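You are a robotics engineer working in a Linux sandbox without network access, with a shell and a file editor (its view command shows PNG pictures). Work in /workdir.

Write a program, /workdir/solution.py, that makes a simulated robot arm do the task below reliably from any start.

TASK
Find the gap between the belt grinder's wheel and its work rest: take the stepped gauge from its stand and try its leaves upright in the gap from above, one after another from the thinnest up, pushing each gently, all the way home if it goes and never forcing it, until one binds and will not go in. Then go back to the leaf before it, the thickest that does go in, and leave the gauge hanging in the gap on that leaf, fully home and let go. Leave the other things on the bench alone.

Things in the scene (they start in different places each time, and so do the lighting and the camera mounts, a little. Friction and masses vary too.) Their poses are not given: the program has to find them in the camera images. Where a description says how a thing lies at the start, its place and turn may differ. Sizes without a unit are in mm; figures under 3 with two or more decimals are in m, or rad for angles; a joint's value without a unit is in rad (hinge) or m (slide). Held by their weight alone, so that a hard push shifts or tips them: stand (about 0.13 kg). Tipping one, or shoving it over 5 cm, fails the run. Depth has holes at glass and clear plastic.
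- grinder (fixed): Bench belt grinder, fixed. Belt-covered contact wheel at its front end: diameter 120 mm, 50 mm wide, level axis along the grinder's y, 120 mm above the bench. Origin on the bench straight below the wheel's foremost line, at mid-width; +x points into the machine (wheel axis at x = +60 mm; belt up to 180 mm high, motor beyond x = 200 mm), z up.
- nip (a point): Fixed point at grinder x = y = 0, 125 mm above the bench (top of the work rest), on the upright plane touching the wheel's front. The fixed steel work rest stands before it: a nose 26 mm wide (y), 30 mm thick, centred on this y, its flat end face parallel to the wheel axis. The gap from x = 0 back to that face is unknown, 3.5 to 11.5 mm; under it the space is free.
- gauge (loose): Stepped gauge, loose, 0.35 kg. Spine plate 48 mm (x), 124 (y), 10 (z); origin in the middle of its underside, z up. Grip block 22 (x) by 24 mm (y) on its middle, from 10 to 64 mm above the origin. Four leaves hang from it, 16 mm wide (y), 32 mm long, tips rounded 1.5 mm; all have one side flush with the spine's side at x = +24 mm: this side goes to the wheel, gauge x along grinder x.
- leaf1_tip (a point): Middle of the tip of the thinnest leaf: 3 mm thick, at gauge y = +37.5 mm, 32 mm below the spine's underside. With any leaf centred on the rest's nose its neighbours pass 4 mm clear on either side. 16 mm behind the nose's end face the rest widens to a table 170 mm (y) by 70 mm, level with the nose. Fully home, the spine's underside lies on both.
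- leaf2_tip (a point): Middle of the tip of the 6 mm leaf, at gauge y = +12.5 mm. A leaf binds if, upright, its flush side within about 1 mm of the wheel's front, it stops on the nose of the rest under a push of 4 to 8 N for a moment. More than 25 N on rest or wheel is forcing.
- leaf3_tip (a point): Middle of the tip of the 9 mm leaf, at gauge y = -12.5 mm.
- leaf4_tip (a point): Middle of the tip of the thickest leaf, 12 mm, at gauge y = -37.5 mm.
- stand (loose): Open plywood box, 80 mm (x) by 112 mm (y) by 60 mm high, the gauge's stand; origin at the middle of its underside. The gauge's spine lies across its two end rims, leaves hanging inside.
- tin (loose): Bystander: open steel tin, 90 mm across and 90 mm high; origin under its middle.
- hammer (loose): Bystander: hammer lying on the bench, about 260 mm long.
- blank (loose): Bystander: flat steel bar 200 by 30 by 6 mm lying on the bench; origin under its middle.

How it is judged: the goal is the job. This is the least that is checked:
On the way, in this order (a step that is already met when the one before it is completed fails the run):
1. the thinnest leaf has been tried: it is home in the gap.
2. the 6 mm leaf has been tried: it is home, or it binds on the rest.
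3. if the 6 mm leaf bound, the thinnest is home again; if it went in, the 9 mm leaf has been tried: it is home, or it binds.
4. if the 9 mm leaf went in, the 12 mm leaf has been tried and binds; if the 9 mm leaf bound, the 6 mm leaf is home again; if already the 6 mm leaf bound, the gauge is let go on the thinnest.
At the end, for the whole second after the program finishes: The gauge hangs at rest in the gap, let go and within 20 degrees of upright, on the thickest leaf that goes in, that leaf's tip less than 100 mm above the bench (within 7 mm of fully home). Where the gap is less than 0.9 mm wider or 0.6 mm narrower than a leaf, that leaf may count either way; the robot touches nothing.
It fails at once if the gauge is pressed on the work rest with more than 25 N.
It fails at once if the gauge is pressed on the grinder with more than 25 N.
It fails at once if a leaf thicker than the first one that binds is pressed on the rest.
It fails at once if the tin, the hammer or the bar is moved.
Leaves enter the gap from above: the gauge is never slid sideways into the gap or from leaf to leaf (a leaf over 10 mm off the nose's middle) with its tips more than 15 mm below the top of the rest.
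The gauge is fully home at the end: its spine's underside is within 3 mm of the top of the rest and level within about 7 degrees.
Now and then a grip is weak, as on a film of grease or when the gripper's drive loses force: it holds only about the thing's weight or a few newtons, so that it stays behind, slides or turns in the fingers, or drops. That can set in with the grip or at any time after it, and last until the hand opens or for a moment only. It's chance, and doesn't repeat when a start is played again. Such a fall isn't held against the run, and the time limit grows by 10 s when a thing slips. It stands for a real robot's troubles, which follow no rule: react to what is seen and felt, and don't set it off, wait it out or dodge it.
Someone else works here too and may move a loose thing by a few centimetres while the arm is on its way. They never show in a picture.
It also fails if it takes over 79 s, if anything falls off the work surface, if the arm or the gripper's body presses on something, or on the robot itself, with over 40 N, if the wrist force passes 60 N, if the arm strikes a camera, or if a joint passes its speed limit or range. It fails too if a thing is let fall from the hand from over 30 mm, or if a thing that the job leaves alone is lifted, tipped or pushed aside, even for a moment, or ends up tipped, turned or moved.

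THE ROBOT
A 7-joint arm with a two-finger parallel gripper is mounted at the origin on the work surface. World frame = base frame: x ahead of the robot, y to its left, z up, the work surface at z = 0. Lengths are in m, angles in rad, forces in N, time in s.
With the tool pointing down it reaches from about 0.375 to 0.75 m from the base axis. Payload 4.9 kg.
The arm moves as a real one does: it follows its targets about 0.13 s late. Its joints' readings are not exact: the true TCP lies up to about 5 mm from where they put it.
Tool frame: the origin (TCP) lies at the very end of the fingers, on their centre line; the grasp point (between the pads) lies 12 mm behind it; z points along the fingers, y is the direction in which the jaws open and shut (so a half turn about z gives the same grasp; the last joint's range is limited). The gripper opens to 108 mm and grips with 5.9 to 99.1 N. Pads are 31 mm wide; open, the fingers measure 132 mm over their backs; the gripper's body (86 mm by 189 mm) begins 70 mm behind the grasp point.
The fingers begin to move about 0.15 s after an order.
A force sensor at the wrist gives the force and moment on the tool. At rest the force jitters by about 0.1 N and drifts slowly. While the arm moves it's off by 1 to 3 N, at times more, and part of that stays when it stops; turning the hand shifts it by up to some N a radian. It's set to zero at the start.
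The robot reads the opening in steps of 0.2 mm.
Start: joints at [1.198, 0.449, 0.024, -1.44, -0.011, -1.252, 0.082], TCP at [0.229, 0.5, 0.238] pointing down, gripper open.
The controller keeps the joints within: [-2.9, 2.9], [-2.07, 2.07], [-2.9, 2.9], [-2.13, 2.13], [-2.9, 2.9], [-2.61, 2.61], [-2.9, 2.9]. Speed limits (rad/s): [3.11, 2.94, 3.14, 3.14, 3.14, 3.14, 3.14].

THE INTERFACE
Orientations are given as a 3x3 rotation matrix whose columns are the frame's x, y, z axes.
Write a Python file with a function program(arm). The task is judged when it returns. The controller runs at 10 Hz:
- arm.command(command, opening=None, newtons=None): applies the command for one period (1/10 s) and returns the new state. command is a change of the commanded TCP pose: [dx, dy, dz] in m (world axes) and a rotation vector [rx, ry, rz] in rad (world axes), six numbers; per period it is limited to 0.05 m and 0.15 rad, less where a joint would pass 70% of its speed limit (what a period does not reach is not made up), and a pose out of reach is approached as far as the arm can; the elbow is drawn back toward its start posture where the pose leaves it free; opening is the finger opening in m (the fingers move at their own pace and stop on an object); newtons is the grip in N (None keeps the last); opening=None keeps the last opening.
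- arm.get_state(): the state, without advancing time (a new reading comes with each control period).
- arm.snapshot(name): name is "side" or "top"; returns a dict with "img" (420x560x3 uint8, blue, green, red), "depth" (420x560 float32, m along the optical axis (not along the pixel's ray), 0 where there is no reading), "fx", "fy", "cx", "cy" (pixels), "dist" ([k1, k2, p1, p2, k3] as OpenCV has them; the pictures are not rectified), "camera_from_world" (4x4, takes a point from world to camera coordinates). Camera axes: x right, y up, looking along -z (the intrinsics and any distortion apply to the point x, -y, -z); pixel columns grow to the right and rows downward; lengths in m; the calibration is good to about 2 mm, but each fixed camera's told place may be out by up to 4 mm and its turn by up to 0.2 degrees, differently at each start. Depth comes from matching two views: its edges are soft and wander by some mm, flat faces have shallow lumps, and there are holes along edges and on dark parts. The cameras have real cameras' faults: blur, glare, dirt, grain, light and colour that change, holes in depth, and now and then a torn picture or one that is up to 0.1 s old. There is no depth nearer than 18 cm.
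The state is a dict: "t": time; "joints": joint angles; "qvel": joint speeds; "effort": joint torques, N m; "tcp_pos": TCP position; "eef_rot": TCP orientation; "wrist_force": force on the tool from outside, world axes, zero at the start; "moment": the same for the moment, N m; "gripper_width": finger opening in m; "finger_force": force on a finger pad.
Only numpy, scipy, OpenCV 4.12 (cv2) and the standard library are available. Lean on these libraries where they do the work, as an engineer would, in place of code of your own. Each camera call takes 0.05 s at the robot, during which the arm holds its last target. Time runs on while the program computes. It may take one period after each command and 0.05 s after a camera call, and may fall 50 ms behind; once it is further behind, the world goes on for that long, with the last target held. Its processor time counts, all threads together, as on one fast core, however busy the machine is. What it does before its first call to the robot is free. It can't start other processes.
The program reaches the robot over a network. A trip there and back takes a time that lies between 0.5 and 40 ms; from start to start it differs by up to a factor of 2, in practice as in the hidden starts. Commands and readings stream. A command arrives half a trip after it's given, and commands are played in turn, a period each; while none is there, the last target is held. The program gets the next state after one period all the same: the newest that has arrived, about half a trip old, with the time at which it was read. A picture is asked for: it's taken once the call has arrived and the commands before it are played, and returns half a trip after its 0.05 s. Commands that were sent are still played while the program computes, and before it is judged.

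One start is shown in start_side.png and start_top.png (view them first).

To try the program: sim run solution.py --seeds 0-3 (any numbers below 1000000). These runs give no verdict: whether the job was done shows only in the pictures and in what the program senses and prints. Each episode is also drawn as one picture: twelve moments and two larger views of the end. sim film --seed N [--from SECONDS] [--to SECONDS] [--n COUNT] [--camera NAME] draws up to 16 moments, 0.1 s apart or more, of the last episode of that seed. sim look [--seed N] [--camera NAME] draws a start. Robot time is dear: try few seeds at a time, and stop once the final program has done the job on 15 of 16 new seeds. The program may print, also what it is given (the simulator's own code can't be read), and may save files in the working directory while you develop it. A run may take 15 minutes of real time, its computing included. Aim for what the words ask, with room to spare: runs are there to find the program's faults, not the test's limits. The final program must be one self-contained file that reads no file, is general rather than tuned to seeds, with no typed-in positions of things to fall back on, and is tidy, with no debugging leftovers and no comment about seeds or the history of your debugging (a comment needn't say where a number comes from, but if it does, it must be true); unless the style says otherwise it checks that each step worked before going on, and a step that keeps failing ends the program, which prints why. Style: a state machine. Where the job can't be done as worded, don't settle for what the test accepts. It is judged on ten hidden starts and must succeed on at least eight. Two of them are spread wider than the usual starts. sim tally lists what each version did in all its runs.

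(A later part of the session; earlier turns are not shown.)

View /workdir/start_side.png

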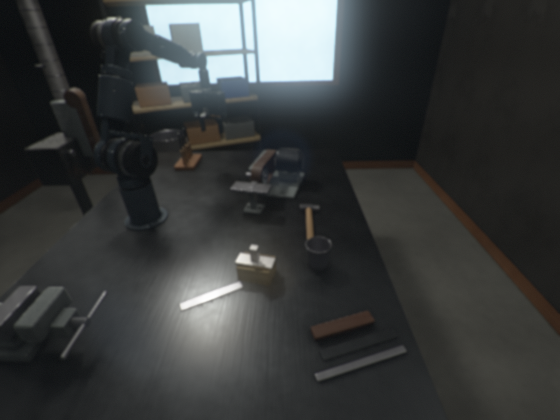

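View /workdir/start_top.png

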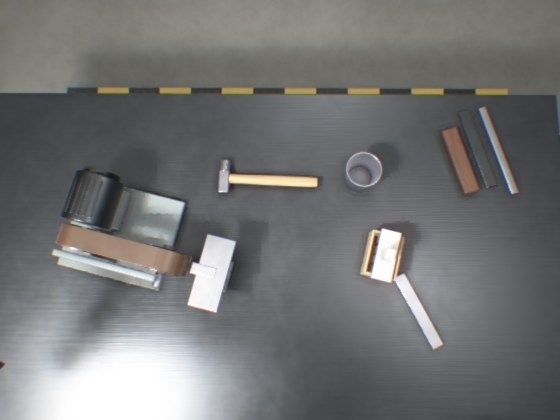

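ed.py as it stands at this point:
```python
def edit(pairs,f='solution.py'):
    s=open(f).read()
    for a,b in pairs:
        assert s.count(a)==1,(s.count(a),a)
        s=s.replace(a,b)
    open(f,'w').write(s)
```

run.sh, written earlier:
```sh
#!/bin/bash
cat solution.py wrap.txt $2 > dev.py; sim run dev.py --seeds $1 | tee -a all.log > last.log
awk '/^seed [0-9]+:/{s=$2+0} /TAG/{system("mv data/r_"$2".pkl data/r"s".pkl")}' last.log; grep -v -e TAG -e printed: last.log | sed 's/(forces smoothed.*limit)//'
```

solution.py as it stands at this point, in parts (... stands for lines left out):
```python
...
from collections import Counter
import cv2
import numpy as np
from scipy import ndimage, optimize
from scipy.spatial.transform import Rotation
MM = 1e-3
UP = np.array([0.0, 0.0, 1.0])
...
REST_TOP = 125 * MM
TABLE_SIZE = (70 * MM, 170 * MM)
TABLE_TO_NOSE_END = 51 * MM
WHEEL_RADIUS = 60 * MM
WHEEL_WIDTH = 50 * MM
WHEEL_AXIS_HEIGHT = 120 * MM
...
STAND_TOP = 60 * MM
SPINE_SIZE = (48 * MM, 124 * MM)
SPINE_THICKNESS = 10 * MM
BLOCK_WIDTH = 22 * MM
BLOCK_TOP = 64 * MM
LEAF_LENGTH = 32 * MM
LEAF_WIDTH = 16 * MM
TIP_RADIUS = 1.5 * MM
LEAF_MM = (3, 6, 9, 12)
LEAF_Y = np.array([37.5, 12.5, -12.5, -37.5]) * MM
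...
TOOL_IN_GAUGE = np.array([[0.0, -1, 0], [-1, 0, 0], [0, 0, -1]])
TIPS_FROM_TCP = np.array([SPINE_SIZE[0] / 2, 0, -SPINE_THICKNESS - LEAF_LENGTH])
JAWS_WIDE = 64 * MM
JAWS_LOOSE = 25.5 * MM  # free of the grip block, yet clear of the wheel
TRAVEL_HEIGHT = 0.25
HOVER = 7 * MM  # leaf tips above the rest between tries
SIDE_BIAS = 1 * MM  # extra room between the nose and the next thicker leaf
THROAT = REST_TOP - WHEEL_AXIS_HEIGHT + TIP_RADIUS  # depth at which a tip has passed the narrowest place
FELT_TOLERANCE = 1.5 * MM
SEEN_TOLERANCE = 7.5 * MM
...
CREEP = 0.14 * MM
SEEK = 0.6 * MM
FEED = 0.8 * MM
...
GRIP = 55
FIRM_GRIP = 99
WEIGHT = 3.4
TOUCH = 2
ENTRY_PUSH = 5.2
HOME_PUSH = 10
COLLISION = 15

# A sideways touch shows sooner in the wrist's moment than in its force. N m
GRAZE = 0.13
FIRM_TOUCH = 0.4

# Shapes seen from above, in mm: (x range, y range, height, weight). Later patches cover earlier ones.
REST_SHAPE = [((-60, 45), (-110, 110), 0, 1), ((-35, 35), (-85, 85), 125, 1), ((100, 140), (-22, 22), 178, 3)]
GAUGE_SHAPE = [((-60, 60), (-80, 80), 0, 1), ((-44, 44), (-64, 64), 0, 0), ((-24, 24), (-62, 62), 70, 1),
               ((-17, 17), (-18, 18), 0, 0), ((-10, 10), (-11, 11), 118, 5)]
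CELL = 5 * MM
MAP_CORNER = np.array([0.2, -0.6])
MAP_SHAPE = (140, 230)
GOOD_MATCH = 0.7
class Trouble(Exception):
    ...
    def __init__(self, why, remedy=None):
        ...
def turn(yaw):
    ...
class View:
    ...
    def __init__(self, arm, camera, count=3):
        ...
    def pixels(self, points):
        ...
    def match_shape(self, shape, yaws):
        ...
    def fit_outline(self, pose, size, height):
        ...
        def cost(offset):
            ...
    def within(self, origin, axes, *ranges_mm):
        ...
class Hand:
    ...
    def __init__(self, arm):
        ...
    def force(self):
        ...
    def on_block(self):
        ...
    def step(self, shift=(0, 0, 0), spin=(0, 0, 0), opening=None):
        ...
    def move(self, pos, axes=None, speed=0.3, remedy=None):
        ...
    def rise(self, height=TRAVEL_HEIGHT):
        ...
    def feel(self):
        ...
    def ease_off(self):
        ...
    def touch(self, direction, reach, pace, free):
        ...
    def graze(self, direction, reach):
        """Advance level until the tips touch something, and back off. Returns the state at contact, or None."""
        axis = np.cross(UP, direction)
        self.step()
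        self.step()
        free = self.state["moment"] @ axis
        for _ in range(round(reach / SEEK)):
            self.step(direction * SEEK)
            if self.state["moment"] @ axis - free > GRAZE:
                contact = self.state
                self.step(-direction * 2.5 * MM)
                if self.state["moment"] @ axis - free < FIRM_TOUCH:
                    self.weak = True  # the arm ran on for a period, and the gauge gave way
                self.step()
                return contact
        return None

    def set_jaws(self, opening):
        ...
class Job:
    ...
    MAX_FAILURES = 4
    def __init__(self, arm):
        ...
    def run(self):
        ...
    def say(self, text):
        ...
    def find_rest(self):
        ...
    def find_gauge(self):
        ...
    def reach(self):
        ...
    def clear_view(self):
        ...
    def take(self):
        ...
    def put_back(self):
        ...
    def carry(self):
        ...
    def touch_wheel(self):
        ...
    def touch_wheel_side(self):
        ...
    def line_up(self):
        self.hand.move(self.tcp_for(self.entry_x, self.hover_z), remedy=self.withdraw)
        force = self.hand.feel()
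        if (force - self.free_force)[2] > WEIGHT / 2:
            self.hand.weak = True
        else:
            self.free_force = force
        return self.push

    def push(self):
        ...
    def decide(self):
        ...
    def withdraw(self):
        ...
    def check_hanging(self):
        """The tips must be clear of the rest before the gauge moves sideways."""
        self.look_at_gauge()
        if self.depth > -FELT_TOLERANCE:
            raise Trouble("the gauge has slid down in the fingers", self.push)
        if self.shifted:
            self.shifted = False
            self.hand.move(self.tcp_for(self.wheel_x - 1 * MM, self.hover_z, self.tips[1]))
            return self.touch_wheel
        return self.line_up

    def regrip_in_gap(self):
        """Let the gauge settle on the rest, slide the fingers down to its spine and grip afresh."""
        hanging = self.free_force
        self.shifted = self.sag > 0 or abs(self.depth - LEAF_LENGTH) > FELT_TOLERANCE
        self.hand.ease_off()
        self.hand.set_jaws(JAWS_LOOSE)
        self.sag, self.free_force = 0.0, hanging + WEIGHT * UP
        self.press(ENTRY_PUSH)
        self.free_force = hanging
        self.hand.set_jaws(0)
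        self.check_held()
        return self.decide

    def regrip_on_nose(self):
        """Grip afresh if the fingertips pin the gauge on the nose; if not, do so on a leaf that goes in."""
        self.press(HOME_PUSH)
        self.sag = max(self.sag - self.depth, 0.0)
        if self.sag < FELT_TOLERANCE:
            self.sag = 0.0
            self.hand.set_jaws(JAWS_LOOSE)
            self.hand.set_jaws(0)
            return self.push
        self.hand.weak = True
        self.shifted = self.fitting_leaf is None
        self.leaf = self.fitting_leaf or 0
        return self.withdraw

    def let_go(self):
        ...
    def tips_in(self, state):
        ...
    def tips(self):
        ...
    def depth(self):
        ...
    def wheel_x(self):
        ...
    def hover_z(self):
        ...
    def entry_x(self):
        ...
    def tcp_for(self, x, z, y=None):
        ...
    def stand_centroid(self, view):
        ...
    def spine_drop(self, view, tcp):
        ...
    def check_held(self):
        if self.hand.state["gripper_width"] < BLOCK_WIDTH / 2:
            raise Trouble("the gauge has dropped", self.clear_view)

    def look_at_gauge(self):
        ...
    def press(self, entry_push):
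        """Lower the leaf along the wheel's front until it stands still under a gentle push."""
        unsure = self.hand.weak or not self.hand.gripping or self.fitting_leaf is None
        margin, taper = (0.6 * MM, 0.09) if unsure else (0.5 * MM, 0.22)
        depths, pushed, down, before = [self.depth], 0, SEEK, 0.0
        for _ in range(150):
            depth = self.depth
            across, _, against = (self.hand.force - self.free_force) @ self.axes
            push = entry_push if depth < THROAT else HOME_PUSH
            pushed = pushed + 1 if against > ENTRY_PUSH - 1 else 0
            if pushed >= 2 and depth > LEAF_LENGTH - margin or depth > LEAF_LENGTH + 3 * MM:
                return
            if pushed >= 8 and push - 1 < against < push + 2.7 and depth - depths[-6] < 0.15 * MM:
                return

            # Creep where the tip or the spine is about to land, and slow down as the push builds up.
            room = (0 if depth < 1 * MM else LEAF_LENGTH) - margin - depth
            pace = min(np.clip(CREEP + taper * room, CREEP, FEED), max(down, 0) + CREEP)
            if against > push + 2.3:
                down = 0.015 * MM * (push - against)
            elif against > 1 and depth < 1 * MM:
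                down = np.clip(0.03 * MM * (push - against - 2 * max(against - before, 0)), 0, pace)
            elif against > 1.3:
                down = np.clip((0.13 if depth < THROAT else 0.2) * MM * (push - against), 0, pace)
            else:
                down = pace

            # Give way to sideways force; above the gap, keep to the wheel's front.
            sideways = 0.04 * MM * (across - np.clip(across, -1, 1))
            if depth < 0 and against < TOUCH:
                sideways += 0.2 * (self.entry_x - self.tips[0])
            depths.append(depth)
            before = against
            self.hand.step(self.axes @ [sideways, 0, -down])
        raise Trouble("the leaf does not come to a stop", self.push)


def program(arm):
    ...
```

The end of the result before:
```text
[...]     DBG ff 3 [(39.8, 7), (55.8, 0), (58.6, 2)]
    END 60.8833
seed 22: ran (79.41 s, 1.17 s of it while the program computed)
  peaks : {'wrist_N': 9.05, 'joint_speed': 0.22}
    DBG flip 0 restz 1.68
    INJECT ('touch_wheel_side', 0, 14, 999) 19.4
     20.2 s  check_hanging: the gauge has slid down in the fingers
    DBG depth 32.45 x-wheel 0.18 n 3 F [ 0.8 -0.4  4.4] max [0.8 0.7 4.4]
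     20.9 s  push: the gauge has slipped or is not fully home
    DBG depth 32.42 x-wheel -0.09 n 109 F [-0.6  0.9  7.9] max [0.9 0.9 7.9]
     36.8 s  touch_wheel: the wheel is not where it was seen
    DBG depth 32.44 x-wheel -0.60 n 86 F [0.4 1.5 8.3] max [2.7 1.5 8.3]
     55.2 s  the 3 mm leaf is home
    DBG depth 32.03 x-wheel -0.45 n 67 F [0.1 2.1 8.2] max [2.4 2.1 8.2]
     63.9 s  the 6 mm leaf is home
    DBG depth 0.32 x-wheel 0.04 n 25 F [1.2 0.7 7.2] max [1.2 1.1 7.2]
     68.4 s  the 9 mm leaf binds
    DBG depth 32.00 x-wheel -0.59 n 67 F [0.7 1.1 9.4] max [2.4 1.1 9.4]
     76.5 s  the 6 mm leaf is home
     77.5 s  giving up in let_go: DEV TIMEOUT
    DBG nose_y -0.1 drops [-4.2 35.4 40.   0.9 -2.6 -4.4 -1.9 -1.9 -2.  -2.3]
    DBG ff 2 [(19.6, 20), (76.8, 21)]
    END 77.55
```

```bash
cd /workdir; python3 - <<'E'
from ed import edit
edit([("        self.sag, self.free_force = 0.0,","        self.hand.move(self.hand.pos - max(self.sag - SEEN_TOLERANCE, 0) * UP, speed=0.03)\n        self.sag, self.free_force = 0.0,"),
("self.hover_z, self.tips[1]))","self.hover_z, np.clip(self.tips[1], *LEAF_Y[[-1, 0]])))"),
("GRAZE = 0.13\nFIRM_TOUCH = 0.4\n","GRAZE = 0.13\n"),
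('''if self.state["moment"] @ axis - free < FIRM_TOUCH:''','''if (self.state["moment"] - contact["moment"]) @ axis < GRAZE / 2:'''),
("        self.press(HOME_PUSH)\n","        self.press(ENTRY_PUSH + TOUCH)\n"),
])
E
cat > mv.txt <<'E'

_J=Job
class Job(_J):
    once=True
    def find_gauge(s):
        if not s.once:return _J.find_gauge(s)
        s.once=False;o=s.arm.snapshot
        def sn(n):
            r=dict(o(n));T=np.eye(4);T[:2,3]=[.014,-.014];r['camera_from_world']=r['camera_from_world']@T;return r
        s.arm.snapshot=sn;r=_J.find_gauge(s);s.arm.snapshot=o;return r
E
inj(){ (cat inj.txt; echo "INJ=$2") > p3.txt; ./run.sh $1 p3.txt | grep -v -e drawn -e '1 run'; }
inj 22 "('touch_wheel_side',0,14,999)"; inj 23 "('take',0,30,999)";inj 25 "('carry',0,2,999)"; ./run.sh 24 mv.txt
```

```text
seed 22: ran (67.38 s, 1.15 s of it while the program computed)
  peaks : {'wrist_N': 7.58, 'joint_speed': 0.22}
    DBG flip 1 restz 1.66
    INJECT ('touch_wheel_side', 0, 14, 999) 19.3
     20.1 s  check_hanging: the gauge has slid down in the fingers
    DBG depth 32.49 x-wheel 0.19 n 3 F [ 0.5 -0.3  4.3] max [0.8 0.4 4.3]
     20.7 s  push: the gauge has slipped or is not fully home
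    DBG depth 32.39 x-wheel 0.08 n 26 F [-0.8  0.7  5.9] max [1.  0.7 5.9]
    DBG depth 32.43 x-wheel -0.55 n 86 F [0.8 1.8 9.1] max [2.4 1.8 9.1]
     41.6 s  the 3 mm leaf is home
    DBG depth 32.02 x-wheel -0.56 n 67 F [0.4 1.6 8.4] max [2.7 1.6 8.4]
     50.3 s  the 6 mm leaf is home
    DBG depth 0.37 x-wheel 0.08 n 25 F [1.4 0.1 7. ] max [1.6 0.6 7. ]
     54.8 s  the 9 mm leaf binds
    DBG depth 32.00 x-wheel -0.56 n 67 F [1.2 2.  9.1] max [2.6 2.  9.1]
     63.0 s  the 6 mm leaf is home
    DBG block 60
     65.2 s  done: the gap takes 6 mm but not 9 mm
    DBG nose_y 1.5 drops [-1.1 36.7 40.  -0.7 -5.3 -1.3 -2.7 -4.5 -3.6 -3.7]
    DBG ff 3 [(19.5, 22), (19.6, 1), (63.3, 20)]
    END 65.5167
seed 23: ran (61.43 s, 0.94 s of it while the program computed)
  peaks : {'wrist_N': 11.56, 'joint_speed': 0.24}
    INJECT ('take', 0, 30, 999) 10.1
     10.6 s  take: the grip is weak
    DBG flip 0 restz 1.42
    DBG depth 31.70 x-wheel -0.33 n 81 F [-1.4  1.1  7.6] max [2.  1.1 7.6]
     35.8 s  the 3 mm leaf is home
    DBG depth 31.72 x-wheel -0.25 n 64 F [-0.7 -0.4  5.5] max [1.9 0.6 5.7]
     44.1 s  the 6 mm leaf is home
    DBG depth 0.61 x-wheel 0.01 n 33 F [ 0.  -0.   7.6] max [0.5 0.7 9.6]
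     49.4 s  the 9 mm leaf binds
    DBG depth 31.68 x-wheel -0.30 n 63 F [-1.3 -0.2  5.9] max [2.1 0.6 6.2]
     57.1 s  the 6 mm leaf is home
    DBG block 41
     59.3 s  done: the gap takes 6 mm but not 9 mm
    DBG nose_y 5.5 drops [ 0.7  0.1  2.6  0.8  1.1 -0.5  0.2]
    DBG ff 2 [(10.3, 4), (57.4, 0)]
    END 59.6333
seed 25: ran (45.13 s, 1.3 s of it while the program computed)
  peaks : {'wrist_N': 16.26, 'joint_speed': 0.69}
    INJECT ('carry', 0, 2, 999) 11.3
    DBG flip 0 restz 1.51
     20.8 s  touch_wheel: the wheel is not where it was seen
     28.2 s  touch_wheel: the wheel is not where it was seen
     35.7 s  touch_wheel: the wheel is not where it was seen
     43.3 s  giving up in touch_wheel: the wheel is not where it was seen
    DBG nose_y 0.0 drops [ 75.5  75.5 151.  151.  226.5 226.5 302.  302. ]
    DBG ff 2 [(11.5, 9), (11.6, 0)]
    END 43.2917
seed 24: ran (62.94 s, 1.85 s of it while the program computed)
  peaks : {'wrist_N': 8.01, 'joint_speed': 0.24}
      5.9 s  reach: the stand has been moved
    DBG flip 0 restz 1.54
    DBG depth 31.79 x-wheel -0.12 n 82 F [-0.6  1.3  7.5] max [1.6 1.3 7.5]
     36.3 s  the 3 mm leaf is home
    DBG depth 32.06 x-wheel -0.21 n 68 F [-0.2  1.8  7.7] max [1.7 1.8 7.7]
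     45.1 s  the 6 mm leaf is home
    DBG depth 0.18 x-wheel -0.05 n 31 F [-0.1  1.1  7.8] max [0.5 1.9 8.8]
     50.3 s  the 9 mm leaf binds
    DBG depth 32.02 x-wheel -0.19 n 68 F [-0.2  1.6  8.9] max [1.2 1.6 8.9]
     58.5 s  the 6 mm leaf is home
    DBG block 62
     60.7 s  done: the gap takes 6 mm but not 9 mm
    DBG nose_y 2.6 drops [-1.7 -1.8 -1.  -2.1 -2.4 -0.   2. ]
    DBG ff 1 [(58.8, 20)]
    END 61.0833
seed 24 drawn, picture: /workdir/pics/film_53_24.png
1 run
```

```bash
cd /workdir; python3 - <<'E'
from ed import edit
edit([('''< BLOCK_WIDTH / 2:''','''< BLOCK_WIDTH / 2 or self.sag > BLOCK_TOP - SPINE_THICKNESS:'''),
("        self.hand.weak = True\n        return view","        self.hand.weak = True\n        self.check_held()\n        return view"),
])
E
inj(){ (cat inj.txt; echo "INJ=$2") > p3.txt; ./run.sh $1 p3.txt | grep -v -e drawn -e '1 run'; }
inj 25 "('carry',0,2,999)"; sed -n '1,75p;150,600p' solution.py
```

```text
seed 25: ran (79.4 s, 1.43 s of it while the program computed)
  peaks : {'wrist_N': 16.3, 'joint_speed': 0.24}
    INJECT ('carry', 0, 2, 999) 11.3
    DBG flip 0 restz 1.50
     14.8 s  carry: the gauge has dropped
    DBG depth 31.82 x-wheel -0.14 n 82 F [-0.8  0.7  7.3] max [1.7 0.9 7.3]
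     46.2 s  the 3 mm leaf is home
    DBG depth 32.09 x-wheel -0.37 n 68 F [-0.9  1.6  7.5] max [2.2 1.6 7.5]
     55.0 s  the 6 mm leaf is home
    DBG depth 32.11 x-wheel -0.21 n 69 F [-0.9  2.2  8.3] max [1.8 2.2 8.3]
     63.9 s  the 9 mm leaf is home
    DBG depth 0.61 x-wheel 0.09 n 30 F [1.1 0.5 6. ] max [1.1 0.9 6. ]
     68.9 s  the 12 mm leaf binds
    DBG depth 31.98 x-wheel -0.15 n 67 F [-1.5  1.6  7. ] max [1.7 1.6 7. ]
     77.0 s  the 9 mm leaf is home
     77.5 s  giving up in let_go: DEV TIMEOUT
    DBG nose_y 2.7 drops [75.5 75.5  0.9 -0.1 -2.  -0.5 -3.7 -0.3 -1.9]
    DBG ff 3 [(11.5, 9), (11.6, 0), (77.3, 1)]
    END 77.5667
"""Find the gap at a belt grinder's work rest with a stepped gauge, and leave the gauge hanging in it.

The top camera finds the rest and the gauge to a few millimetres. The wheel's front and side
and the top of the rest are then found by touch, and the leaves are tried under force control.
"""
from collections import Counter

import cv2
import numpy as np
from scipy import ndimage, optimize
from scipy.spatial.transform import Rotation

MM = 1e-3
UP = np.array([0.0, 0.0, 1.0])

# Grinder
REST_TOP = 125 * MM
TABLE_SIZE = (70 * MM, 170 * MM)
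TABLE_TO_NOSE_END = 51 * MM
WHEEL_RADIUS = 60 * MM
WHEEL_WIDTH = 50 * MM
WHEEL_AXIS_HEIGHT = 120 * MM

# Gauge and stand
STAND_TOP = 60 * MM
SPINE_SIZE = (48 * MM, 124 * MM)
SPINE_THICKNESS = 10 * MM
BLOCK_WIDTH = 22 * MM
BLOCK_TOP = 64 * MM
LEAF_LENGTH = 32 * MM
LEAF_WIDTH = 16 * MM
TIP_RADIUS = 1.5 * MM
LEAF_MM = (3, 6, 9, 12)
LEAF_Y = np.array([37.5, 12.5, -12.5, -37.5]) * MM

# The jaws shut along the gauge's x and the fingertips stand on its spine, which squares it in the hand.
TOOL_IN_GAUGE = np.array([[0.0, -1, 0], [-1, 0, 0], [0, 0, -1]])
TIPS_FROM_TCP = np.array([SPINE_SIZE[0] / 2, 0, -SPINE_THICKNESS - LEAF_LENGTH])
JAWS_WIDE = 64 * MM
JAWS_LOOSE = 25.5 * MM  # free of the grip block, yet clear of the wheel
TRAVEL_HEIGHT = 0.25
HOVER = 7 * MM  # leaf tips above the rest between tries
SIDE_BIAS = 1 * MM  # extra room between the nose and the next thicker leaf
THROAT = REST_TOP - WHEEL_AXIS_HEIGHT + TIP_RADIUS  # depth at which a tip has passed the narrowest place
FELT_TOLERANCE = 1.5 * MM
SEEN_TOLERANCE = 7.5 * MM

# Travel per period while feeling for contact
CREEP = 0.14 * MM
SEEK = 0.6 * MM
FEED = 0.8 * MM

# Forces, N
GRIP = 55
FIRM_GRIP = 99
WEIGHT = 3.4
TOUCH = 2
ENTRY_PUSH = 5.2
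HOME_PUSH = 10
COLLISION = 15

# A sideways touch shows sooner in the wrist's moment than in its force. N m
GRAZE = 0.13

# Shapes seen from above, in mm: (x range, y range, height, weight). Later patches cover earlier ones.
REST_SHAPE = [((-60, 45), (-110, 110), 0, 1), ((-35, 35), (-85, 85), 125, 1), ((100, 140), (-22, 22), 178, 3)]
GAUGE_SHAPE = [((-60, 60), (-80, 80), 0, 1), ((-44, 44), (-64, 64), 0, 0), ((-24, 24), (-62, 62), 70, 1),
               ((-17, 17), (-18, 18), 0, 0), ((-10, 10), (-11, 11), 118, 5)]
CELL = 5 * MM
MAP_CORNER = np.array([0.2, -0.6])
MAP_SHAPE = (140, 230)
GOOD_MATCH = 0.7


class Trouble(Exception):
        fit = optimize.minimize(cost, start, method="Nelder-Mead",
                                options={"initial_simplex": simplex, "xatol": 0.01, "fatol": 1})
        return pose + fit.x * step

    def within(self, origin, axes, *ranges_mm):
        """The points in a box given by its x, y and z ranges in some frame, in that frame's coordinates."""
        low, high = np.sort(ranges_mm).T * MM
        local = (self.points - origin) @ axes
        return local[((local > low) & (local < high)).all(axis=1)]


class Hand:
    """Moves the gripper and feels with it. Its orientation is given as the axes of a gauge held in it."""

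    def __init__(self, arm):
        self.arm = arm
        self.state = arm.get_state()
        self.pos = np.array(self.state["tcp_pos"])
        self.axes = self.state["eef_rot"] @ TOOL_IN_GAUGE.T
        self.gripping = False
        self.weak = False

    @property
    def force(self):
        return np.array(self.state["wrist_force"])

    @property
    def on_block(self):
        return abs(self.state["gripper_width"] - BLOCK_WIDTH) < FELT_TOLERANCE

    def step(self, shift=(0, 0, 0), spin=(0, 0, 0), opening=None):
        """One control period. A grip that has been found weak is tightened."""
        command = np.concatenate([shift, spin]).astype(float)
        self.state = self.arm.command(command, opening=opening, newtons=FIRM_GRIP if self.weak else GRIP)
        self.pos = self.pos + shift
        self.axes = Rotation.from_rotvec(spin).as_matrix() @ self.axes
        if self.gripping and self.state["finger_force"] < 0.75 * GRIP:
            self.weak = True

    def move(self, pos, axes=None, speed=0.3, remedy=None):
        """Smooth move at a mean speed, on an arc round the base. It stops if it runs into something."""
        start, end = (np.array([np.hypot(x, y), np.arctan2(y, x), z]) for x, y, z in (self.pos, pos))
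        spin = np.zeros(3) if axes is None else Rotation.from_matrix(axes @ self.axes.T).as_rotvec()
        length = np.linalg.norm((end - start) * [1, max(start[0], end[0]), 1])
        seconds = max(length / speed, 3 * np.sqrt(length), np.linalg.norm(spin) / 0.7, 0.1)
        done = (1 - np.cos(np.linspace(0, np.pi, int(np.ceil(seconds * 10)) + 1))) / 2
        limit = max(COLLISION, np.linalg.norm(self.force) + 2 * TOUCH)
        for share, gain in zip(done[1:], np.diff(done)):
            radius, bearing, z = start + share * (end - start)
            self.step([radius * np.cos(bearing), radius * np.sin(bearing), z] - self.pos, spin * gain)
            if np.linalg.norm(self.force) > limit:
                self.step(self.state["tcp_pos"] - self.pos)
                raise Trouble("the hand ran into something", remedy)

    def rise(self, height=TRAVEL_HEIGHT):
        self.move(np.append(self.pos[:2], height))

    def feel(self):
        """Come to rest and return the mean force."""
        readings = []
        for _ in range(4):
            self.step()
            readings.append(self.force)
        return np.mean(readings[2:], axis=0)

    def ease_off(self):
        """Stop pressing down."""
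        self.step((self.state["tcp_pos"] - self.pos) * UP)

    def touch(self, direction, reach, pace, free):
        """Advance until the force departs from `free`. Returns False if nothing is within reach."""
        for _ in range(round(reach / pace)):
            self.step(direction * pace)
            if (free - self.force) @ direction > TOUCH or np.linalg.norm(free - self.force) > 2.5 * TOUCH:
                return True
        return False

    def graze(self, direction, reach):
        """Advance level until the tips touch something, and back off. Returns the state at contact, or None."""
        axis = np.cross(UP, direction)
        self.step()
        self.step()
        free = self.state["moment"] @ axis
        for _ in range(round(reach / SEEK)):
            self.step(direction * SEEK)
            if self.state["moment"] @ axis - free > GRAZE:
                contact = self.state
                self.step(-direction * 2.5 * MM)
                if (self.state["moment"] - contact["moment"]) @ axis < GRAZE / 2:
                    self.weak = True  # the arm ran on for a period, and the gauge gave way
                self.step()
                return contact
        return None

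    def set_jaws(self, opening):
        """Work the fingers and wait until they stop."""
        self.gripping = self.weak = False
        self.step(opening=opening)
        for period in range(15):
            width = self.state["gripper_width"]
            self.step()
            if period >= 2 and abs(self.state["gripper_width"] - width) < 0.5 * MM:
                break
        self.gripping = opening == 0


class Job:
    """The state machine: each state returns the next one, or raises Trouble.

    Places at the grinder are those of the gauge's tips (mid-length, on the flush side) in the
    grinder's axes, measured from the top of the nose's end as the camera saw it.
    """

    MAX_FAILURES = 4

    def __init__(self, arm):
        self.arm = arm
        self.hand = Hand(arm)
        self.nose = self.axes = None
        self.stand = self.stand_axes = self.stand_seen = None
        self.wheel_touch = None
        self.nose_y = 0.0
        self.rest_z = None
        self.sag = 0.0  # how far the gauge has slid down in the fingers
        self.shifted = False  # the gauge has moved in the fingers since it touched the wheel
        self.free_force = None
        self.leaf = 0
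        self.fitting_leaf = None
        self.binding_leaf = None

    def run(self):
        state, failures = self.find_rest, Counter()
        while state:
            try:
                state = state()
            except Trouble as trouble:
                failures[state] += 1
                if trouble.remedy is None or failures[state] >= self.MAX_FAILURES:
                    self.say(f"giving up in {state.__name__}: {trouble}")
                    return
                self.say(f"{state.__name__}: {trouble}")
                state = trouble.remedy

    def say(self, text):
        print(f"{self.hand.state['t']:5.1f} s  {text}")

    # States: fetching the gauge

    def find_rest(self):
        view = View(self.arm, "top")
        score, pose = view.match_shape(REST_SHAPE, np.arange(0, 2 * np.pi, 0.12))
        if score < GOOD_MATCH:
            raise Trouble("the work rest is not to be seen", self.find_rest)
        x, y, yaw = view.fit_outline(pose, TABLE_SIZE, REST_TOP)
        self.axes = turn(yaw)
        self.nose = np.array([x, y, REST_TOP]) + self.axes[:, 0] * TABLE_TO_NOSE_END
        return self.find_gauge

    def find_gauge(self):
        """The stand hides the leaves, so the flush side is taken to be the one that faces the grinder's way."""
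        side, top = View(self.arm, "side"), View(self.arm, "top")
        facing = np.arctan2(self.axes[1, 0], self.axes[0, 0])
        score, pose = top.match_shape(GAUGE_SHAPE, facing + np.arange(-np.pi / 2, np.pi / 2, 0.1))
        if score < GOOD_MATCH:
            raise Trouble("the gauge is not to be seen on its stand", self.find_gauge)
        x, y, yaw = top.fit_outline(pose, SPINE_SIZE, STAND_TOP + SPINE_THICKNESS)
        self.stand, self.stand_axes = np.array([x, y, STAND_TOP]), turn(yaw)
        self.stand_seen = self.stand_centroid(side)
        return self.reach

    def reach(self):
        hand = self.hand
        hand.step(opening=JAWS_WIDE)
        hand.move(np.append(self.stand[:2], TRAVEL_HEIGHT), self.stand_axes)
        hand.move(self.stand + (BLOCK_TOP + 14 * MM) * UP, remedy=self.clear_view)
        shift = self.stand_centroid(View(self.arm, "side")) - self.stand_seen
        if np.linalg.norm(shift) > 5 * MM:
            raise Trouble("the stand has been moved", self.clear_view)
        hand.step()
        if np.linalg.norm(hand.state["tcp_pos"] - hand.pos) > 2.5 * MM:
            hand.pos = np.array(hand.state["tcp_pos"])
            raise Trouble("the arm has fallen short of its target", self.reach)
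        hand.move(self.stand + (SPINE_THICKNESS + 5 * MM) * UP, speed=0.06, remedy=self.clear_view)
        return self.take

    def clear_view(self):
        self.hand.rise()
        self.hand.move(np.append((self.nose + 50 * MM * self.axes[:, 0])[:2], TRAVEL_HEIGHT))
        return self.find_gauge

    def take(self):
        hand = self.hand
        hand.set_jaws(JAWS_LOOSE)
        empty = hand.force
        if not hand.touch(-UP, 12 * MM, 0.3 * MM, empty + TOUCH / 2 * UP):
            raise Trouble("the fingers do not find the spine", self.clear_view)
        self.rest_z = hand.state["tcp_pos"][2] - STAND_TOP - SPINE_THICKNESS
        self.sag = 0.0
        hand.ease_off()
        hand.set_jaws(0)
        if not hand.on_block:
            hand.set_jaws(JAWS_WIDE)
            raise Trouble("the fingers missed the grip block", self.clear_view)
        hand.move(hand.pos + 6 * MM * UP)
        if (empty - hand.feel())[2] < 0.6 * WEIGHT or hand.weak:
            raise Trouble("the grip is weak", self.put_back)
        return self.carry

    def put_back(self):
        hand = self.hand
        hand.touch(-UP, 5 * MM, SEEK, hand.force)
        hand.set_jaws(JAWS_WIDE)
        hand.move(hand.pos + 2 * MM * UP)
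        return self.take

    def carry(self):
        above = self.tcp_for(3 * MM, 45 * MM)
        self.hand.rise(above[2])
        self.check_held()
        self.hand.move(above, self.axes)
        self.free_force = self.hand.feel()
        view = self.look_at_gauge()
        origin = self.hand.pos - (SPINE_THICKNESS + self.sag) * UP
        if len(view.within(origin, self.axes, (-35, -5), (-45, 45), (-30, -16))) > 25 and not self.sag:
            raise Trouble("the gauge stood the other way round, with its leaves away from the wheel")
        self.hand.move(self.tcp_for(3 * MM, self.hover_z + 4 * MM))
        return self.touch_wheel

    # States: measuring the gap

    def touch_wheel(self):
        """Find the wheel's front with the leaf tips, just above the rest."""
        hand, forward = self.hand, self.axes[:, 0]
        hand.touch(-UP, hand.pos[2] - self.tcp_for(0, self.hover_z)[2], FEED, self.free_force)
        if np.linalg.norm(hand.force - self.free_force) > TOUCH:
            hand.move(hand.pos + 3 * MM * (UP - forward))
        contact = hand.graze(forward, 28 * MM - self.tips[0])
        if contact is None:
            raise Trouble("the wheel is not where it was seen", self.carry)
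        self.wheel_touch = self.tips_in(contact)
        return self.touch_wheel_side

    def touch_wheel_side(self):
        """Find the middle of wheel and nose by touching the wheel's side with the thinnest leaf's edge."""
        hand, forward, across = self.hand, self.axes[:, 0], self.axes[:, 1]
        contact_y = -(WHEEL_WIDTH + LEAF_WIDTH) / 2 - LEAF_Y[0]
        hand.move(self.tcp_for(self.wheel_x, self.hover_z, contact_y + self.nose_y - 6 * MM))
        hand.move(hand.pos + 7 * MM * forward, remedy=self.carry)
        contact = hand.graze(across, 20 * MM)
        if contact is None:
            raise Trouble("the wheel's side is not where it was seen", self.carry)
        self.nose_y = self.tips_in(contact)[1] - contact_y
        hand.move(hand.pos - 7 * MM * forward)
        return self.check_hanging

    def line_up(self):
        self.hand.move(self.tcp_for(self.entry_x, self.hover_z), remedy=self.withdraw)
        force = self.hand.feel()
        if (force - self.free_force)[2] > WEIGHT / 2:
            self.hand.weak = True
        else:
            self.free_force = force
        return self.push

    def push(self):
        self.press(HOME_PUSH if self.leaf == self.fitting_leaf else ENTRY_PUSH)
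        if abs(self.depth - LEAF_LENGTH) > FELT_TOLERANCE:
            self.look_at_gauge()
        if self.depth > THROAT + 4 * MM:
            if self.hand.weak or abs(self.depth - LEAF_LENGTH) > FELT_TOLERANCE:
                raise Trouble("the gauge has slipped or is not fully home", self.regrip_in_gap)
        elif self.hand.weak or self.depth < -FELT_TOLERANCE:
            raise Trouble("the gauge has slipped", self.regrip_on_nose)
        return self.decide

    def decide(self):
        name = f"the {LEAF_MM[self.leaf]} mm leaf"
        if abs(self.tips[1] + LEAF_Y[self.leaf] - self.nose_y) > LEAF_WIDTH / 2:
            return self.withdraw  # after a regrip, with the leaf that is due still to be tried
        if self.depth > LEAF_LENGTH - FELT_TOLERANCE:
            self.say(f"{name} is home")
            self.fitting_leaf = self.leaf
            self.rest_z = self.tips[2] + LEAF_LENGTH
            if self.leaf + 1 == self.binding_leaf:
                return self.let_go
            if self.leaf + 1 == len(LEAF_MM):
                raise Trouble("no leaf binds")
            self.leaf += 1
        elif self.leaf == 0:
            self.shifted = True
            raise Trouble(f"{name} missed the gap", self.withdraw)
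        else:
            self.say(f"{name} binds")
            self.binding_leaf = self.leaf
            self.leaf = self.fitting_leaf = self.leaf - 1
        return self.withdraw

    def withdraw(self):
        self.hand.move(self.hand.pos + (self.hover_z - self.tips[2]) * UP, speed=0.04)
        self.hand.step()
        return self.check_hanging

    def check_hanging(self):
        """The tips must be clear of the rest before the gauge moves sideways."""
        self.look_at_gauge()
        if self.depth > -FELT_TOLERANCE:
            raise Trouble("the gauge has slid down in the fingers", self.push)
        if self.shifted:
            self.shifted = False
            self.hand.move(self.tcp_for(self.wheel_x - 1 * MM, self.hover_z, np.clip(self.tips[1], *LEAF_Y[[-1, 0]])))
            return self.touch_wheel
        return self.line_up

    def regrip_in_gap(self):
        """Let the gauge settle on the rest, slide the fingers down to its spine and grip afresh."""
        hanging = self.free_force
        self.shifted = self.sag > 0 or abs(self.depth - LEAF_LENGTH) > FELT_TOLERANCE
        self.hand.ease_off()
        self.hand.set_jaws(JAWS_LOOSE)
        self.hand.move(self.hand.pos - max(self.sag - SEEN_TOLERANCE, 0) * UP, speed=0.03)
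        self.sag, self.free_force = 0.0, hanging + WEIGHT * UP
        self.press(ENTRY_PUSH)
        self.free_force = hanging
        self.hand.set_jaws(0)
        self.check_held()
        return self.decide

    def regrip_on_nose(self):
        """Grip afresh if the fingertips pin the gauge on the nose; if not, do so on a leaf that goes in."""
        self.press(ENTRY_PUSH + TOUCH)
        self.sag = max(self.sag - self.depth, 0.0)
        if self.sag < FELT_TOLERANCE:
            self.sag = 0.0
            self.hand.set_jaws(JAWS_LOOSE)
            self.hand.set_jaws(0)
            return self.push
        self.hand.weak = True
        self.shifted = self.fitting_leaf is None
        self.leaf = self.fitting_leaf or 0
        return self.withdraw

    def let_go(self):
        hand = self.hand
        home = hand.state["tcp_pos"]
        hand.ease_off()
        hand.set_jaws(JAWS_LOOSE)
        if hand.on_block:
            raise Trouble("the fingers do not open", self.let_go)
        hand.move(hand.pos + 100 * MM * UP, speed=0.06)
        view = View(self.arm, "side")
        block = view.within(home, self.axes, (-25, 25), (-15, 15), (15, 55))
        if len(block) < 10 or self.spine_drop(view, home) < -2 * SEEN_TOLERANCE:
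            raise Trouble("the gauge does not look home after letting go")
        self.say(f"done: the gap takes {LEAF_MM[self.leaf]} mm but not {LEAF_MM[self.binding_leaf]} mm")

    # Measures and moves that the states share

    def tips_in(self, state):
        tips = state["tcp_pos"] + state["eef_rot"] @ TOOL_IN_GAUGE.T @ TIPS_FROM_TCP - self.sag * UP
        return (tips - self.nose) @ self.axes

    @property
    def tips(self):
        return self.tips_in(self.hand.state)

    @property
    def depth(self):
        return self.rest_z - self.tips[2]

    @property
    def wheel_x(self):
        """The wheel's front, from where a rounded tip touched the wheel above its axis."""
        x, _, z = self.wheel_touch
        radius = WHEEL_RADIUS + TIP_RADIUS
        return x - radius + np.sqrt(radius ** 2 - (z - self.rest_z + THROAT) ** 2)

    @property
    def hover_z(self):
        """In a weak grip the gauge may hang lower than is known, so it gets more room."""
        return self.rest_z + HOVER + 5 * MM * self.hand.weak

    @property
    def entry_x(self):
        """A gauge that hung low felt the wheel too near; the thinnest leaf then rides down the wheel's curve."""
        return self.wheel_x + 1.3 * MM * (self.hand.weak and self.fitting_leaf is None)

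    def tcp_for(self, x, z, y=None):
        """Where the hand must be to put the tips at a place; by default, the present leaf lines up with the nose."""
        if y is None:
            y = self.nose_y - LEAF_Y[self.leaf] - SIDE_BIAS
        return self.nose + self.axes @ ([x, y, z + self.sag] - TIPS_FROM_TCP)

    def stand_centroid(self, view):
        points = view.within(self.stand, self.stand_axes, (-70, 70), (-80, 80), (-40, 30))
        return points.sum(axis=0) / max(len(points), 1)

    def spine_drop(self, view, tcp):
        """How far the spine's top is seen below the fingertips, with the rest's table as datum (nan if unseen)."""
        table = view.within(self.nose, self.axes, (-78, -45), (-70, 70), (-12, 12))
        if len(table) < 15:
            return np.nan
        datum = np.median(table[:, 2])
        tcp = tcp - self.rest_z * UP
        _, y, z = view.within(tcp + datum * UP, self.axes, (-25, 28), (-54, 54), (-60, 10)).T
        ends = z[(abs(y) > 28 * MM) & (tcp[2] + z > REST_TOP + 4 * MM)]
        if len(ends) < 15:  # nothing stands out from the table, so the spine lies on it
            return tcp[2] - REST_TOP - SPINE_THICKNESS
        return -np.percentile(ends, 80)

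    def check_held(self):
        if self.hand.state["gripper_width"] < BLOCK_WIDTH / 2 or self.sag > BLOCK_TOP - SPINE_THICKNESS:
            raise Trouble("the gauge has dropped", self.clear_view)

    def look_at_gauge(self):
        """Check with the side camera that the gauge is where it was in the fingers; look closer if it isn't."""
        self.check_held()
        for count in (1, 3):
            view = View(self.arm, "side", count)
            sag = self.spine_drop(view, self.hand.pos)
            if np.isnan(sag) or abs(max(sag, 0) - self.sag) < SEEN_TOLERANCE:
                return view
        self.sag = max(sag, 0.0)
        self.hand.weak = True
        self.check_held()
        return view

    def press(self, entry_push):
        """Lower the leaf along the wheel's front until it stands still under a gentle push."""
        unsure = self.hand.weak or not self.hand.gripping or self.fitting_leaf is None
        margin, taper = (0.6 * MM, 0.09) if unsure else (0.5 * MM, 0.22)
        depths, pushed, down, before = [self.depth], 0, SEEK, 0.0
        for _ in range(150):
            depth = self.depth
            across, _, against = (self.hand.force - self.free_force) @ self.axes
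            push = entry_push if depth < THROAT else HOME_PUSH
            pushed = pushed + 1 if against > ENTRY_PUSH - 1 else 0
            if pushed >= 2 and depth > LEAF_LENGTH - margin or depth > LEAF_LENGTH + 3 * MM:
                return
            if pushed >= 8 and push - 1 < against < push + 2.7 and depth - depths[-6] < 0.15 * MM:
                return

            # Creep where the tip or the spine is about to land, and slow down as the push builds up.
            room = (0 if depth < 1 * MM else LEAF_LENGTH) - margin - depth
            pace = min(np.clip(CREEP + taper * room, CREEP, FEED), max(down, 0) + CREEP)
            if against > push + 2.3:
                down = 0.015 * MM * (push - against)
            elif against > 1 and depth < 1 * MM:
                down = np.clip(0.03 * MM * (push - against - 2 * max(against - before, 0)), 0, pace)
            elif against > 1.3:
                down = np.clip((0.13 if depth < THROAT else 0.2) * MM * (push - against), 0, pace)
            else:
```

```bash
cd /workdir; python3 - <<'E'
from ed import edit
s=open('solution.py').read()
def between(a,b): return s[s.index(a):s.index(b)]
edit([("MAX_FAILURES = 4","MAX_FAILURES = 5"),
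('''    def rise(''','''    def check_arrived(self, remedy):
        """The controller drops what it cannot reach, so the tracked target may have to be reset."""
        axes = self.state["eef_rot"] @ TOOL_IN_GAUGE.T
        twist = Rotation.from_matrix(axes @ self.axes.T).magnitude()
        if np.linalg.norm(self.state["tcp_pos"] - self.pos) > 2.5 * MM or twist > 0.008:
            self.pos, self.axes = np.array(self.state["tcp_pos"]), axes
            raise Trouble("the arm has fallen short of its target", remedy)

    def rise('''),
(between('        if np.linalg.norm(hand.state["tcp_pos"] - hand.pos)',"        hand.move(self.stand + (SPINE_THICKNESS + 5"),"        hand.check_arrived(self.reach)\n"),
("        view = self.look_at_gauge()\n","        self.hand.check_arrived(self.carry)\n        view = self.look_at_gauge()\n"),
("        self.sag = 0.0\n        hand.ease_off()","        self.sag = self.nose_y = 0.0\n        hand.ease_off()"),
("self.nose_y - 6 * MM","self.nose_y - 8 * MM"),("across, 20 * MM","across, 24 * MM"),
("self.shifted = self.sag > 0 or abs(self.depth - LEAF_LENGTH) > FELT_TOLERANCE","self.shifted = self.fitting_leaf is None or self.sag > 0 or abs(self.depth - LEAF_LENGTH) > FELT_TOLERANCE"),
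("the gauge has moved in the fingers since","the gauge may have moved in the fingers since"),
(between("        depths, pushed, down, before","            # Give way"),'''        depths, pushes, down = [], [0.0], SEEK
        for _ in range(150):
            depth = self.depth
            across, _, against = (self.hand.force - self.free_force) @ self.axes
            depths.append(depth)
            pushes.append(against)
            target = entry_push if depth < THROAT else HOME_PUSH
            landed = depth > LEAF_LENGTH - margin and min(pushes[-2:]) > WEIGHT + 1
            stopped = (target - 1 < min(pushes[-7:]) and max(pushes[-3:]) < target + 2.8
                       and np.ptp(depths[-7:]) < 0.15 * MM)
            if landed or stopped or depth > LEAF_LENGTH + 2 * FELT_TOLERANCE:
                return

            # Creep where the tip or the spine is about to land, and slow down as the push builds up.
            # The nose's top is hard and the arm lags, so there the force is anticipated.
            over_nose = depth < 1 * MM
            room = (0 if over_nose else LEAF_LENGTH) - margin - depth
            down = min(np.clip(CREEP + taper * room, CREEP, FEED), max(down, 0) + CREEP)
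            spare = target - against - 2 * max(against - pushes[-2], 0) * over_nose
            if spare < -2 and against > target - 1:
                down = 0.025 * MM * spare
            elif against > 1.1:
                per_newton = 0.03 * MM if over_nose else 0.13 * MM if depth < THROAT else 0.2 * MM
                down = np.clip(per_newton * spare, 0, down)

'''),
("            depths.append(depth)\n            before = against\n",""),
])
E
./run.sh 100-105 | grep -v -e drawn -e flip -e block
```

```text
seed 100: ran (48.28 s, 1.21 s of it while the program computed)
  peaks : {'wrist_N': 8.56, 'joint_speed': 0.24}
    DBG depth 31.46 x-wheel -0.06 n 79 F [-1.9  0.5  7.3] max [1.9 0.5 7.3]
     31.3 s  the 3 mm leaf is home
    DBG depth 0.15 x-wheel 0.01 n 23 F [-0.2  0.3  7.5] max [0.5 0.7 7.5]
     35.6 s  the 6 mm leaf binds
    DBG depth 32.00 x-wheel -0.17 n 67 F [-2.1  0.9  8. ] max [2.1 0.9 8. ]
     43.9 s  the 3 mm leaf is home
     46.1 s  done: the gap takes 3 mm but not 6 mm
    DBG nose_y 3.8 drops [ 4.7  0.9  1.5  4.9  7.  -3.1]
    DBG ff 1 [(44.2, 12)]
    END 46.425
seed 101: ran (52.88 s, 0.97 s of it while the program computed)
  peaks : {'wrist_N': 14.82, 'joint_speed': 0.25}
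    DBG depth 31.81 x-wheel -0.22 n 82 F [-0.1  1.   7.2] max [1.7 1.  7.2]
     31.1 s  the 3 mm leaf is home
    DBG depth 32.06 x-wheel -0.38 n 68 F [-0.   1.6  7.1] max [1.9 1.6 7.1]
     39.9 s  the 6 mm leaf is home
    DBG depth 31.56 x-wheel -0.23 n 86 F [0.8 0.5 8.8] max [2.  1.  9.1]
     50.5 s  the 9 mm leaf is home
     51.0 s  giving up in withdraw: the hand ran into something
    DBG nose_y 3.0 drops [-1.3 -0.7  1.7 -1.5]
    END 51.0167
seed 102: ran (56.48 s, 1.23 s of it while the program computed)
  peaks : {'wrist_N': 7.97, 'joint_speed': 0.22}
    DBG depth 31.80 x-wheel -0.18 n 82 F [-0.1  1.4  7.5] max [2.  1.4 7.5]
     30.9 s  the 3 mm leaf is home
    DBG depth 32.05 x-wheel -0.06 n 67 F [-0.2  0.8  6.4] max [0.9 0.8 6.4]
     39.6 s  the 6 mm leaf is home
    DBG depth 0.15 x-wheel -0.04 n 24 F [0.  1.1 7.8] max [0.6 1.4 7.8]
     44.1 s  the 9 mm leaf binds
    DBG depth 32.02 x-wheel -0.02 n 66 F [-0.7  0.6  7.3] max [2.6 0.8 7.3]
     52.1 s  the 6 mm leaf is home
     54.3 s  done: the gap takes 6 mm but not 9 mm
    DBG nose_y 3.3 drops [ 2.5 -1.4  2.   1.3  4.5  2.3  2.4]
    DBG ff 1 [(52.4, 0)]
    END 54.6417
seed 103: ran (63.82 s, 1.34 s of it while the program computed)
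  peaks : {'wrist_N': 8.64, 'joint_speed': 0.22}
    DBG depth 31.56 x-wheel -0.57 n 84 F [-0.1 -0.3  6.6] max [5.2 1.  6.8]
     29.6 s  push: the gauge has slipped or is not fully home
    DBG depth 32.22 x-wheel -0.48 n 16 F [1.4 1.4 6.4] max [1.4 1.4 6.4]
     32.1 s  the 3 mm leaf is home
     33.2 s  check_hanging: the gauge has slid down in the fingers
    DBG depth 35.01 x-wheel -0.37 n 32 F [-0.3  0.3  3.4] max [0.9 0.4 4.2]
     36.7 s  push: the gauge has slipped or is not fully home
    DBG depth 31.97 x-wheel -0.46 n 32 F [1.  1.5 6.5] max [1.  1.5 6.5]
    DBG depth 0.44 x-wheel 0.08 n 25 F [1.4 0.  6.9] max [1.4 0.6 6.9]
     51.2 s  the 6 mm leaf binds
    DBG depth 31.98 x-wheel -0.34 n 68 F [-0.4  1.4  8.8] max [1.1 1.4 8.8]
     59.5 s  the 3 mm leaf is home
     61.7 s  done: the gap takes 3 mm but not 6 mm
    DBG nose_y 4.1 drops [ 2.9 -1.9 34.6 36.1 28.  28.3 -2.1  0.   1.1  3.2 -3.6]
    DBG ff 4 [(29.9, 0), (32.1, 45), (32.2, 11), (59.8, 3)]
    END 62.0083
seed 104: ran (63.38 s, 1.23 s of it while the program computed)
  peaks : {'wrist_N': 9.92, 'joint_speed': 0.24}
    DBG depth 31.82 x-wheel -0.13 n 82 F [-1.4  0.9  8.3] max [1.7 0.9 8.3]
     31.0 s  the 3 mm leaf is home
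    DBG depth 32.05 x-wheel -0.15 n 68 F [-1.6  2.2  9.1] max [1.6 2.2 9.1]
     39.9 s  the 6 mm leaf is home
    DBG depth 1.88 x-wheel 0.38 n 90 F [ 1.4 -2.7  5.4] max [ 2.5  4.2 12.4]
     50.9 s  the 9 mm leaf binds
    DBG depth 32.00 x-wheel -0.16 n 67 F [-1.4  1.1  7. ] max [1.4 1.1 7. ]
     59.0 s  the 6 mm leaf is home
     61.2 s  done: the gap takes 6 mm but not 9 mm
    DBG nose_y 2.6 drops [-0.2 -2.2 -1.5 -0.9 -0.3 -1.9 -2.3]
    DBG ff 1 [(59.3, 0)]
    END 61.5667
seed 105: ran (57.47 s, 1.2 s of it while the program computed)
  peaks : {'wrist_N': 10.81, 'joint_speed': 0.23}
    DBG depth 31.88 x-wheel -0.20 n 82 F [-0.4  1.   6.4] max [1.9 1.  6.4]
     29.9 s  the 3 mm leaf is home
    DBG depth 32.08 x-wheel -0.18 n 68 F [-0.6  1.3  7.7] max [1.9 1.3 7.7]
     38.8 s  the 6 mm leaf is home
    DBG depth 1.02 x-wheel 0.64 n 41 F [ 0.5 -0.5  6. ] max [3.  0.7 6. ]
     44.9 s  the 9 mm leaf binds
    DBG depth 31.99 x-wheel -0.16 n 67 F [-0.5  1.4  7. ] max [0.8 1.4 7. ]
     53.0 s  the 6 mm leaf is home
     55.2 s  done: the gap takes 6 mm but not 9 mm
    DBG nose_y 1.8 drops [ 2.5 -0.5  4.2  2.4  0.8  1.4 -0.5]
    DBG ff 1 [(53.3, 12)]
    END 55.6083
6 run
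```

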